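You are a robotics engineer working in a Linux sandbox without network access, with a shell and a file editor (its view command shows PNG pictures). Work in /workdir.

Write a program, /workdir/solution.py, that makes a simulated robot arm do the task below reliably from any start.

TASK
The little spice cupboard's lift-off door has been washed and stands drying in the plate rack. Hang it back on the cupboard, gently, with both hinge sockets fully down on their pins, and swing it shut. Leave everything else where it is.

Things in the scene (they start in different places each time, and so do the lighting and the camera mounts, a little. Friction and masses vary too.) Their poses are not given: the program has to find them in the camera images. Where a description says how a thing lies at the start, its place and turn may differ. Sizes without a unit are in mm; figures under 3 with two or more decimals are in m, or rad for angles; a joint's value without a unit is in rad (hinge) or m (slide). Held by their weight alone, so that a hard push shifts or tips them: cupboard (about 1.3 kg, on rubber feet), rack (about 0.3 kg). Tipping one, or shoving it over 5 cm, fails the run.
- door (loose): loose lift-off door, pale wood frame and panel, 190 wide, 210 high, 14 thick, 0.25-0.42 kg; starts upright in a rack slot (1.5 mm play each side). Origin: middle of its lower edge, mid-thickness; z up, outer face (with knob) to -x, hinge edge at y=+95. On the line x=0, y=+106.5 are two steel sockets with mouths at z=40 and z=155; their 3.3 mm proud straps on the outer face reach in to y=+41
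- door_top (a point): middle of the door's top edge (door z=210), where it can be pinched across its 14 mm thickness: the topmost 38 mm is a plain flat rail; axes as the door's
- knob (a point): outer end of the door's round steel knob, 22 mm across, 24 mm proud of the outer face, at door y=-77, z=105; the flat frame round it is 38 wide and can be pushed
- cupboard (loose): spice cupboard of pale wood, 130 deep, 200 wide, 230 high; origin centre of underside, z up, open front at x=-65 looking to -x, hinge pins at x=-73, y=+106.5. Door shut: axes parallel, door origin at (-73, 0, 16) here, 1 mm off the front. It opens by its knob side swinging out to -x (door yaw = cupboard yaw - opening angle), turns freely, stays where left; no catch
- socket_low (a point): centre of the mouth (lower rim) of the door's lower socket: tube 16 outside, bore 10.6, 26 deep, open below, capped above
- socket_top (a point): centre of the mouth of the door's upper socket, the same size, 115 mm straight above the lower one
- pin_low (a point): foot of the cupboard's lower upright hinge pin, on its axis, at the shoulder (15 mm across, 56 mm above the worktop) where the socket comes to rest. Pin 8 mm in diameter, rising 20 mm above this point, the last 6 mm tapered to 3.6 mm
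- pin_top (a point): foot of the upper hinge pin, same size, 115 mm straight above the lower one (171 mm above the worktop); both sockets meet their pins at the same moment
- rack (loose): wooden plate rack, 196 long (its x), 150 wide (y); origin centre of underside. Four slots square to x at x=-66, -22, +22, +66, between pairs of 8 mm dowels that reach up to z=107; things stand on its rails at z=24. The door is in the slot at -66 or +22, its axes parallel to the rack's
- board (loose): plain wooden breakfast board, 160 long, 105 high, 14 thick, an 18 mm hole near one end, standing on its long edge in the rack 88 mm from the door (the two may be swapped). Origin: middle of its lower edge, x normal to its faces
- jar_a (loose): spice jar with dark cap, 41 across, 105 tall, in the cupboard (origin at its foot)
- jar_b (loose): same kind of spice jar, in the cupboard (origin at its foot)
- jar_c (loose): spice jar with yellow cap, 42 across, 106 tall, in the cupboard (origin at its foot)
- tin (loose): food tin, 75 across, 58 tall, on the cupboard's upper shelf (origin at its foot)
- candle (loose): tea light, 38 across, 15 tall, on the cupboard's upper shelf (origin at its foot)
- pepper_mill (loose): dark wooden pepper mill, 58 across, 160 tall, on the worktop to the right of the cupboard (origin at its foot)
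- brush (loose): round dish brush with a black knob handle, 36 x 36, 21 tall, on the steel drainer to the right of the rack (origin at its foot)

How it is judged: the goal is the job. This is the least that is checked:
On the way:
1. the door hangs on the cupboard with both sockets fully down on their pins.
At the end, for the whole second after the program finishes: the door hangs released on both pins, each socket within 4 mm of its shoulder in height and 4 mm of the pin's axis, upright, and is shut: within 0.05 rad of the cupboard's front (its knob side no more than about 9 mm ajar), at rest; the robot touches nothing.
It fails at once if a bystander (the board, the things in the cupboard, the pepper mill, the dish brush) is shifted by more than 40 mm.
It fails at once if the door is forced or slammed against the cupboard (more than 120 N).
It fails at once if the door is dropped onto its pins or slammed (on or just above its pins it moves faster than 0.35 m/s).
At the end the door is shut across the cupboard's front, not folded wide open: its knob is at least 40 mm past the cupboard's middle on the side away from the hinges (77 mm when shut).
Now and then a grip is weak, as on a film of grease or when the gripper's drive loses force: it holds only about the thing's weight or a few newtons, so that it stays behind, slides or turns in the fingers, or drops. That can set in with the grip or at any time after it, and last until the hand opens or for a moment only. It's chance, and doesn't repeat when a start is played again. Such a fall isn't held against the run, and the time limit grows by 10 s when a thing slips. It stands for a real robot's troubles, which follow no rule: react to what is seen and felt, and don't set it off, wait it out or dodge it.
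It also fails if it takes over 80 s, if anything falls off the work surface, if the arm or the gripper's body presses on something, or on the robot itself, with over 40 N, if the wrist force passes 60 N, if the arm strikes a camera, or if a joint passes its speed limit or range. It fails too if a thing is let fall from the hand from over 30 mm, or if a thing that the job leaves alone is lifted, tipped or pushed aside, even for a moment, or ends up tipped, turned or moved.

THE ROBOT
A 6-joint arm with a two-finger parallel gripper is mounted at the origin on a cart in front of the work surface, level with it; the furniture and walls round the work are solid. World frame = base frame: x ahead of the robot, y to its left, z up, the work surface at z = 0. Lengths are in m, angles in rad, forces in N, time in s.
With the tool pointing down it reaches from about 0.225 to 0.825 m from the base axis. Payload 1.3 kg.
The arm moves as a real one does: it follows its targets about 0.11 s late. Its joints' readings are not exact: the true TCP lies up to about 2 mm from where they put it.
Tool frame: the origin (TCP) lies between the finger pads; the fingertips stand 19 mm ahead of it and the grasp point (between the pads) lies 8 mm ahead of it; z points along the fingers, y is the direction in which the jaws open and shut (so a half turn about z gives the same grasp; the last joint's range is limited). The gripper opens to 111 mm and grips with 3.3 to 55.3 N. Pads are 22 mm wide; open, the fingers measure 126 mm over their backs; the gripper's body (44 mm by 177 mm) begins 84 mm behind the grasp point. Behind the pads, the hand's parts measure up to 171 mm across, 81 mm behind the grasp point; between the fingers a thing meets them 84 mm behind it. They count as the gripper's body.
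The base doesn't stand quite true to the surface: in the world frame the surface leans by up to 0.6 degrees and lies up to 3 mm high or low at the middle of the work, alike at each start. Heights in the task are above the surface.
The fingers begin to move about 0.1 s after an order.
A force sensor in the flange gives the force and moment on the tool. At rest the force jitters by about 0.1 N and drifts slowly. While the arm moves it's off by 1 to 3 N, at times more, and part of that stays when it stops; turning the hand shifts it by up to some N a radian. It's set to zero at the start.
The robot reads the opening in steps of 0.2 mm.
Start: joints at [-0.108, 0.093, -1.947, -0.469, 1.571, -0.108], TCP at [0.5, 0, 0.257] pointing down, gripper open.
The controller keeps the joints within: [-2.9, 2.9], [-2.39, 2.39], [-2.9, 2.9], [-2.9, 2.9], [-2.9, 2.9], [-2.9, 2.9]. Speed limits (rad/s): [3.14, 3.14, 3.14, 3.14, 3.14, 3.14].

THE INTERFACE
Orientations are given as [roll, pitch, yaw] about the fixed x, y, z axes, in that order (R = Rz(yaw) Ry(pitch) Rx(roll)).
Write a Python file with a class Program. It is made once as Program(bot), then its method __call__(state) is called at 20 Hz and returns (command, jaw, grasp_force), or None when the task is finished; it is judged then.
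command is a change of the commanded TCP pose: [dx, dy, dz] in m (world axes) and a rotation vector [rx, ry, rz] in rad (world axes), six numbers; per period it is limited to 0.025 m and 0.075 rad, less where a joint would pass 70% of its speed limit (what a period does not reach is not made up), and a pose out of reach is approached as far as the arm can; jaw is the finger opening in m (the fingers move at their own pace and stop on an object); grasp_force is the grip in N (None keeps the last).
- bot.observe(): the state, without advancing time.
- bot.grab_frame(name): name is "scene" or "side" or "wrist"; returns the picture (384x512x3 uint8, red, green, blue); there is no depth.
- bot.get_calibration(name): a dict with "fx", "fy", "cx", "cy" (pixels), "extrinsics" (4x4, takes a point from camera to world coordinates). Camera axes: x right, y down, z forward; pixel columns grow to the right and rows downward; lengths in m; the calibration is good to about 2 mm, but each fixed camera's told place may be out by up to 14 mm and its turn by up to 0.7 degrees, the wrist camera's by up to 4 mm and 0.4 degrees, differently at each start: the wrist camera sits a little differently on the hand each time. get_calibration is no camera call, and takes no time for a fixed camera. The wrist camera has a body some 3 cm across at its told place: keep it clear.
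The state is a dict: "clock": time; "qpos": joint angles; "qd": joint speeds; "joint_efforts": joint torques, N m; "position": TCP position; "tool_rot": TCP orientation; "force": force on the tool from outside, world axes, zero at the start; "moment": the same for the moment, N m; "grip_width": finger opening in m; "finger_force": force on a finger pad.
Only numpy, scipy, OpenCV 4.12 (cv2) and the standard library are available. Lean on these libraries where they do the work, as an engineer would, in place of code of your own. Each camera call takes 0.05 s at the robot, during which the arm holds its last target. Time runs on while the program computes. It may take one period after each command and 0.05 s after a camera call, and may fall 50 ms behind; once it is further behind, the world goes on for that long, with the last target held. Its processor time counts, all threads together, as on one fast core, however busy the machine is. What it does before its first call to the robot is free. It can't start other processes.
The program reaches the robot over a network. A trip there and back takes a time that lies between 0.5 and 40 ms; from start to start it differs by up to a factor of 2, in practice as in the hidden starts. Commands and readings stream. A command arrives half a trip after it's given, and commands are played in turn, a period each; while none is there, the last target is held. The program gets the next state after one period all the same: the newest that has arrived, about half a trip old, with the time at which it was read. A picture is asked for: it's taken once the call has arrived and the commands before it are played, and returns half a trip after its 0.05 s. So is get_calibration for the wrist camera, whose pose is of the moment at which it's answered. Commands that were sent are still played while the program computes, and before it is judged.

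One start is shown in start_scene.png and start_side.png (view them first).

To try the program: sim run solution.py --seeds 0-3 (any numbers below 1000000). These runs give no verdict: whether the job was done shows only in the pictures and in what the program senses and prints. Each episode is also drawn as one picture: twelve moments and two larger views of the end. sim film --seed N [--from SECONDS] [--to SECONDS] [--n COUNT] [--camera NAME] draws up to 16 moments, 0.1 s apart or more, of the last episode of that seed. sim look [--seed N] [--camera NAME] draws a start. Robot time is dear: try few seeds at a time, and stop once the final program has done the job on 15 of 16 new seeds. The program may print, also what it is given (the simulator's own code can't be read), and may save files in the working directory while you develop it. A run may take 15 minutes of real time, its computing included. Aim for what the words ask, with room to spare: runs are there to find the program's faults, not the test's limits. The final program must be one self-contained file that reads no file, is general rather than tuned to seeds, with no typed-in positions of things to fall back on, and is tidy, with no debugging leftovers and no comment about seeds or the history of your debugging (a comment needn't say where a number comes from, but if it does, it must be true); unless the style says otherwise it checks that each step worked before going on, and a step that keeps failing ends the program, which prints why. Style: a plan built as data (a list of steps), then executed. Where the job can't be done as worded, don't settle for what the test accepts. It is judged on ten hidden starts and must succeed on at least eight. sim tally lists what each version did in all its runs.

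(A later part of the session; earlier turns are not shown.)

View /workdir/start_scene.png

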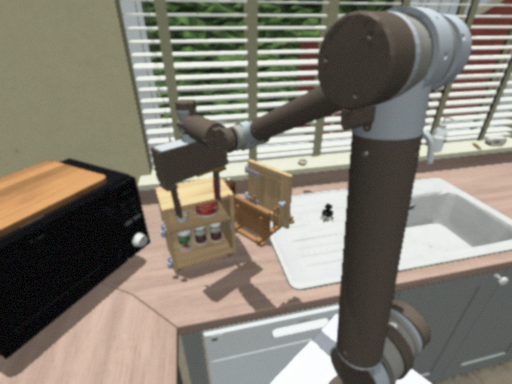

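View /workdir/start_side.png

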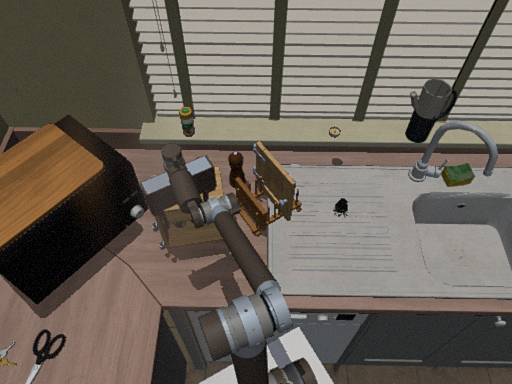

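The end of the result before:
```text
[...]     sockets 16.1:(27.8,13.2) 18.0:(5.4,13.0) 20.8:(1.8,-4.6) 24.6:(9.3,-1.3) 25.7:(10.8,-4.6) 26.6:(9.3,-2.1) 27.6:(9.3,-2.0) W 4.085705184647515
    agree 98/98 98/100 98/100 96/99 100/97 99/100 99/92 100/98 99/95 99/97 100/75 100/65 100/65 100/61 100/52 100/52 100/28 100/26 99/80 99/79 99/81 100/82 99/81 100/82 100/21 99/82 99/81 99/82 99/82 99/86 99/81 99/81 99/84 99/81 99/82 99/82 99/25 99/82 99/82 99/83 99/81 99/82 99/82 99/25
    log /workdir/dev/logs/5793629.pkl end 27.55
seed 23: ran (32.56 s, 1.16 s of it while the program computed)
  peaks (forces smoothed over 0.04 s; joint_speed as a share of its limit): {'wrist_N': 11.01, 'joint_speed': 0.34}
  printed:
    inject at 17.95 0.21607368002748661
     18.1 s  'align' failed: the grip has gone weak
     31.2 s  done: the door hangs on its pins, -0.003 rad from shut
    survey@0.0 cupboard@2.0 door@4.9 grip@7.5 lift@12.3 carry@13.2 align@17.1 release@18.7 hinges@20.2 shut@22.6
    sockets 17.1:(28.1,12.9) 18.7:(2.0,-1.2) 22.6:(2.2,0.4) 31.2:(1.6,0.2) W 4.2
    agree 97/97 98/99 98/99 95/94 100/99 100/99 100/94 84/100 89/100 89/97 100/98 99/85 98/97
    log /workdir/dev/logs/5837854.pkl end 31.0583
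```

```bash
cd /workdir; python3 dev/show.py 5793629 v 10 11 12 18 | sed -n 10,26p; python3 dev/show.py 5793629 s 17.2 21.5 3 | cut -c1-130; cp dev/t.png dev/t2.png; python3 dev/show.py 5753696 v 10 14 23 24 | sed -n 10,28p; ls -t pics | head -4
```

View /workdir/dev/t2.png

View /workdir/dev/t.png

```text
9 16.1 agree [0.99 0.97 0.00] arm [ 1.99 -0.76  0.85 -0.03  0.00 -0.08] door [ 0.00  0.17 -0.40 -0.07 -0.00 -0.08]
10 18.0 agree [1.00 0.76 0.00] arm [ 1.22  0.77  0.67 -0.06 -0.02  0.06] door [ 3.68 -6.04 11.41  0.82  0.92  0.91]
11 18.0 agree [1.00 0.66 0.00] arm [ 1.13  0.63  0.14 -0.03  0.02  0.03] door [ 2.99 -0.80  6.72  0.63  0.16  0.67]
12 18.0 agree [1.00 0.66 0.00] arm [ 1.07  0.58 -0.11 -0.04  0.03  0.03] door [ 2.64 -0.99  1.22  0.31  0.37  0.57]
13 18.0 agree [1.00 0.61 0.00] arm [ 0.96  0.52 -0.45 -0.04  0.04  0.02] door [ 2.26  1.47 -4.25 -0.18  0.12  0.44]
14 20.8 agree [1.00 0.53 0.00] arm [ 1.75 -1.02  0.10 -0.04  0.02 -0.05] door [-1.04  2.33 -3.47 -0.60 -0.56  0.01]
15 20.8 agree [1.00 0.52 0.00] arm [ 1.71 -1.07 -0.08 -0.04  0.03 -0.06] door [-1.48  2.14 -8.78 -0.73 -0.48 -0.12]
16 20.8 agree [1.00 0.29 0.00] arm [ 1.83 -0.96  0.35 -0.02  0.02 -0.05] door [-3.11  0.72 -2.19 -0.69 -0.75  0.30]
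17 20.8 agree [1.00 0.27 0.00] arm [ 1.93 -0.82  0.78 -0.02  0.00 -0.04] door [-4.87 -0.39  3.63  0.42 -0.08  0.59]
18 24.6 agree [1.00 0.81 0.00] arm [-0.36 -0.63 -0.47  0.03  0.06  0.02] door [-0.38 -7.10 -0.50 -0.40 -0.11  0.98]
19 24.6 agree [1.00 0.80 0.00] arm [-0.36 -0.64 -0.47  0.03  0.06  0.02] door [ 6.53 -6.95 -0.43 -0.41 -0.09  4.38]
20 24.6 agree [1.00 0.82 0.00] arm [-0.36 -0.62 -0.46  0.03  0.06  0.02] door [-7.28 -6.84 -0.43 -0.37 -0.16 -2.42]
21 24.6 agree [1.00 0.82 0.00] arm [-0.36 -0.65 -0.49  0.03  0.06  0.02] door [14.59 -6.33 -0.41 -0.38 -0.11  8.37]
22 24.6 agree [1.00 0.82 0.00] arm [-0.35 -0.60 -0.45  0.03  0.06  0.01] door [-15.35  -6.39  -0.64  -0.30  -0.21  -6.41]
23 24.6 agree [1.00 0.83 0.00] arm [-0.36 -0.66 -0.50  0.02  0.06  0.02] door [22.63 -5.38 -0.55 -0.32 -0.15 12.31]
24 24.6 agree [1.00 0.22 0.00] arm [-0.32 -0.62 -0.55  0.03  0.04  0.02] door [16.70 -4.14 -1.56 -0.45 -0.41 11.55]
25 25.7 agree [1.00 0.83 0.00] arm [-0.40 -0.73 -0.48  0.00  0.06 -0.00] door [-2.06 -6.90 -0.52 -0.39 -0.12  0.16]
17.24 [451.4  35.6 219.1] e [-1.1 -0.1 -1.8] [-0.7  0.6 -0.7] F [  1.1  -1.1 -10.6] w12.9 ff50.0
17.39 [451.4  35.6 212.5] e [ 0.3 -0.1  6.8] [-0.2 -0.0 -0.2] F [  1.0  -0.7 -10.6] w12.9 ff50.0
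17.54 [451.4  35.6 211.7] e [ 4.2 -0.1  7.5] [  0.1 -12.4  -0.2] F [-1.0 -1.5 -4.4] w14.3 ff1.9
17.69 [451.4  35.6 211.7] e [ 2.6 -5.2  3.7] [-3.8 -6.4 -7.5] F [ 1.1 -3.7 -6.6] w14.7 ff4.6
17.84 [451.4  35.6 211.7] e [ 2.0 -4.9  3.2] [-4.5 -6.3 -8.2] F [-1.3 -3.0 -3.9] w14.7 ff2.5
18.23 [451.4  35.6 210.9] e [0.2 4.0 1.4] [ 6.8 -1.1  5.4] F [ 1.4 -1.0 -6.6] w14.5 ff0.0
18.38 [451.4  35.6 207.3] e [-0.1  3.8  3.9] [4.8 0.2 5.7] F [ 2.1 -0.5 -6.7] w14.5 ff0.0
18.53 [451.4  35.6 203.7] e [-0.3  3.3  4.2] [2.3 0.6 5.8] F [ 2.0 -1.1 -6.3] w14.5 ff0.0
18.68 [451.3  35.6 202.7] e [-0.3  3.2  1.7] [4.7 0.7 4.5] F [ 1.4 -1.0 -6.3] w14.5 ff0.0
18.83 [451.3  35.6 202.0] e [-0.1  3.1  1.2] [ 9.4 -0.1  2.2] F [ 1.1 -0.4 -5.9] w14.5 ff0.3
18.98 [451.3  35.6 201.1] e [0.1 1.9 1.6] [ 5.4 -0.6  1.4] F [ 1.1 -0.4 -5.8] w14.5 ff0.3
19.13 [451.3  35.6 200.2] e [0.1 0.9 1.6] [ 2.9 -0.4  0.3] F [ 1.0 -0.2 -5.8] w14.5 ff0.3
19.28 [451.3  35.6 199.3] e [0.0 0.3 1.5] [ 1.4 -0.2 -0.3] F [ 0.8 -0.2 -6.0] w14.5 ff0.3
19.43 [451.3  35.6 198.4] e [0.0 0.0 1.5] [ 0.6 -0.1 -0.5] F [ 1.1 -0.2 -6.0] w14.5 ff0.3
19.58 [451.3  35.6 197.5] e [ 0.0 -0.1  1.5] [ 0.3  0.0 -0.5] F [ 0.6 -0.2 -5.7] w14.5 ff0.4
19.73 [451.3  35.6 196.6] e [ 0.0 -0.1  1.5] [ 0.2  0.0 -0.1] F [ 0.4 -0.1 -5.8] w14.5 ff0.4
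19.88 [451.3  35.6 195.7] e [ 0.0 -0.1  1.5] [-0.1  0.0 -0.2] F [ 0.8 -0.5 -5.6] w14.5 ff0.3
20.03 [451.3  35.6 194.8] e [ 0.0 -0.1  1.4] [-0.1  0.0 -0.2] F [ 0.7 -0.6 -5.8] w14.5 ff0.3
20.18 [451.3  35.7 193.9] e [ 0.0 -0.1  1.5] [-0.1  0.0 -0.2] F [ 0.8 -0.6 -6.2] w14.5 ff0.3
20.33 [451.3  35.7 193.0] e [ 0.0 -0.1  1.4] [-0.2  0.0 -0.2] F [ 0.8 -0.7 -5.8] w14.5 ff0.3
20.48 [451.3  35.7 192.1] e [ 0.0 -0.2  1.5] [-0.2 -0.0 -0.2] F [ 1.0 -0.4 -5.8] w14.5 ff0.3
20.63 [451.3  35.7 192.7] e [-0.0 -0.2 -0.0] [-0.2  0.0 -0.2] F [ 1.4 -0.6 -5.4] w14.5 ff0.3
21.03 [451.3  35.7 192.7] e [-0.1 -0.2 -0.3] [-0.4  0.4 -0.3] F [ 1.6 -0.6 -6.6] w14.5 ff0.2
21.18 [451.3  35.7 192.7] e [-0.3 -0.8 -0.6] [-3.1  1.7 -0.5] F [ 1.7 -1.0 -6.7] w29.3 ff0.0
21.33 [451.3  35.7 192.7] e [-0.4 -0.6 -0.6] [-1.8  2.2 -0.5] F [ 1.5 -0.9 -6.1] w35.8 ff0.0
21.48 [451.3  35.7 193.2] e [-0.5 -0.4 -1.2] [-0.8  2.5 -0.5] F [ 1.7 -0.9 -6.3] w36.0 ff0.0
9 16.5 agree [1.00 0.98 0.00] arm [ 2.98 -0.63  1.10 -0.05  0.03 -0.09] door [-0.08 -0.12  0.37  0.03 -0.03  0.03]
10 17.8 agree [0.99 0.21 0.05] arm [ 3.12 -0.24  0.68 -0.06  0.07 -0.08] door [ 1.10 -0.38  1.09  0.40  0.22 -0.03]
11 17.8 agree [0.99 0.23 0.00] arm [ 3.15 -0.26  0.67 -0.06  0.07 -0.08] door [ 0.55 -0.86 -0.39  0.50  0.11 -0.08]
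12 17.8 agree [0.97 0.22 0.00] arm [ 3.19 -0.28  0.68 -0.06  0.06 -0.07] door [ 0.83 -1.19  0.73  0.44  0.12  0.44]
13 17.8 agree [0.94 0.20 0.00] arm [ 3.18 -0.28  0.66 -0.05  0.06 -0.08] door [-0.31 -1.46 -1.52  0.39  0.19 -0.11]
14 22.4 agree [0.92 0.22 0.75] arm [ 2.80 -0.58  1.01 -0.08  0.01 -0.10] door [-4.86  1.87  0.01  0.03 -2.62  1.37]
15 22.4 agree [0.90 0.18 0.75] arm [ 2.85 -0.56  1.12 -0.10  0.00 -0.08] door [ -1.92 -26.74   0.06  -0.06  -4.08   4.48]
16 22.4 agree [0.90 0.31 0.75] arm [ 2.79 -0.57  1.01 -0.08  0.00 -0.10] door [-5.06  0.74 -0.01  0.01 -3.57  0.95]
17 22.4 agree [0.91 0.20 0.75] arm [ 2.83 -0.58  1.05 -0.10  0.01 -0.09] door [-2.71  1.21  0.02 -0.01  0.65  6.02]
18 22.4 agree [0.90 0.21 0.75] arm [ 2.82 -0.58  1.05 -0.11  0.00 -0.09] door [-0.80  2.76 -0.00 -0.02 -2.75  4.36]
19 22.4 agree [0.90 0.18 0.75] arm [ 2.80 -0.58  1.01 -0.09  0.01 -0.10] door [-4.22  0.45  0.02 -0.01 -0.06  5.19]
20 22.4 agree [0.91 0.23 0.75] arm [ 2.83 -0.57  1.08 -0.10  0.00 -0.08] door [-0.16  0.52  0.03  0.01 -3.70  4.94]
21 24.8 agree [0.98 1.00 0.93] arm [ 1.17 -0.70 -0.67 -0.08  0.09 -0.08] door [-0.64  0.23  0.05 -0.08  0.06  0.99]
22 24.8 agree [0.99 1.00 0.93] arm [ 0.44 -0.17 -0.79 -0.11  0.05 -0.04] door [ 0.61 -0.84  0.04 -0.08 -0.01 -0.04]
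23 26.6 agree [0.96 0.99 0.97] arm [ 0.54  0.89  0.84 -0.02 -0.02 -0.15] door [-0.59 -1.30 -0.97 -0.11 -0.09 -0.06]
24 28.1 agree [0.96 0.11 0.75] arm [ 0.77 -0.14  0.41 -0.07  0.02  0.02] door [-0.47 -1.90 -1.01 -0.09 -0.35 -0.06]
25 29.9 agree [0.96 1.00 0.75] arm [ 0.83 -0.07  0.54 -0.07  0.02  0.00] door [ 5.83  0.20  0.05 -0.16  1.78 -0.06]
26 29.9 agree [0.97 1.00 0.75] arm [ 0.17  0.00  0.59 -0.06 -0.00 -0.01] door [ 0.07 -0.66 -0.00 -0.07  0.02 -0.00]
27 31.0 agree [0.87 0.85 0.75] arm [ 0.73  2.04  4.19  0.14 -0.06  0.02] door [-1.79 -1.19  1.17  0.02 -0.42 -0.01]
film_31_23.png
film_30_22.png
film_29_19.png
film_28_22.png
```

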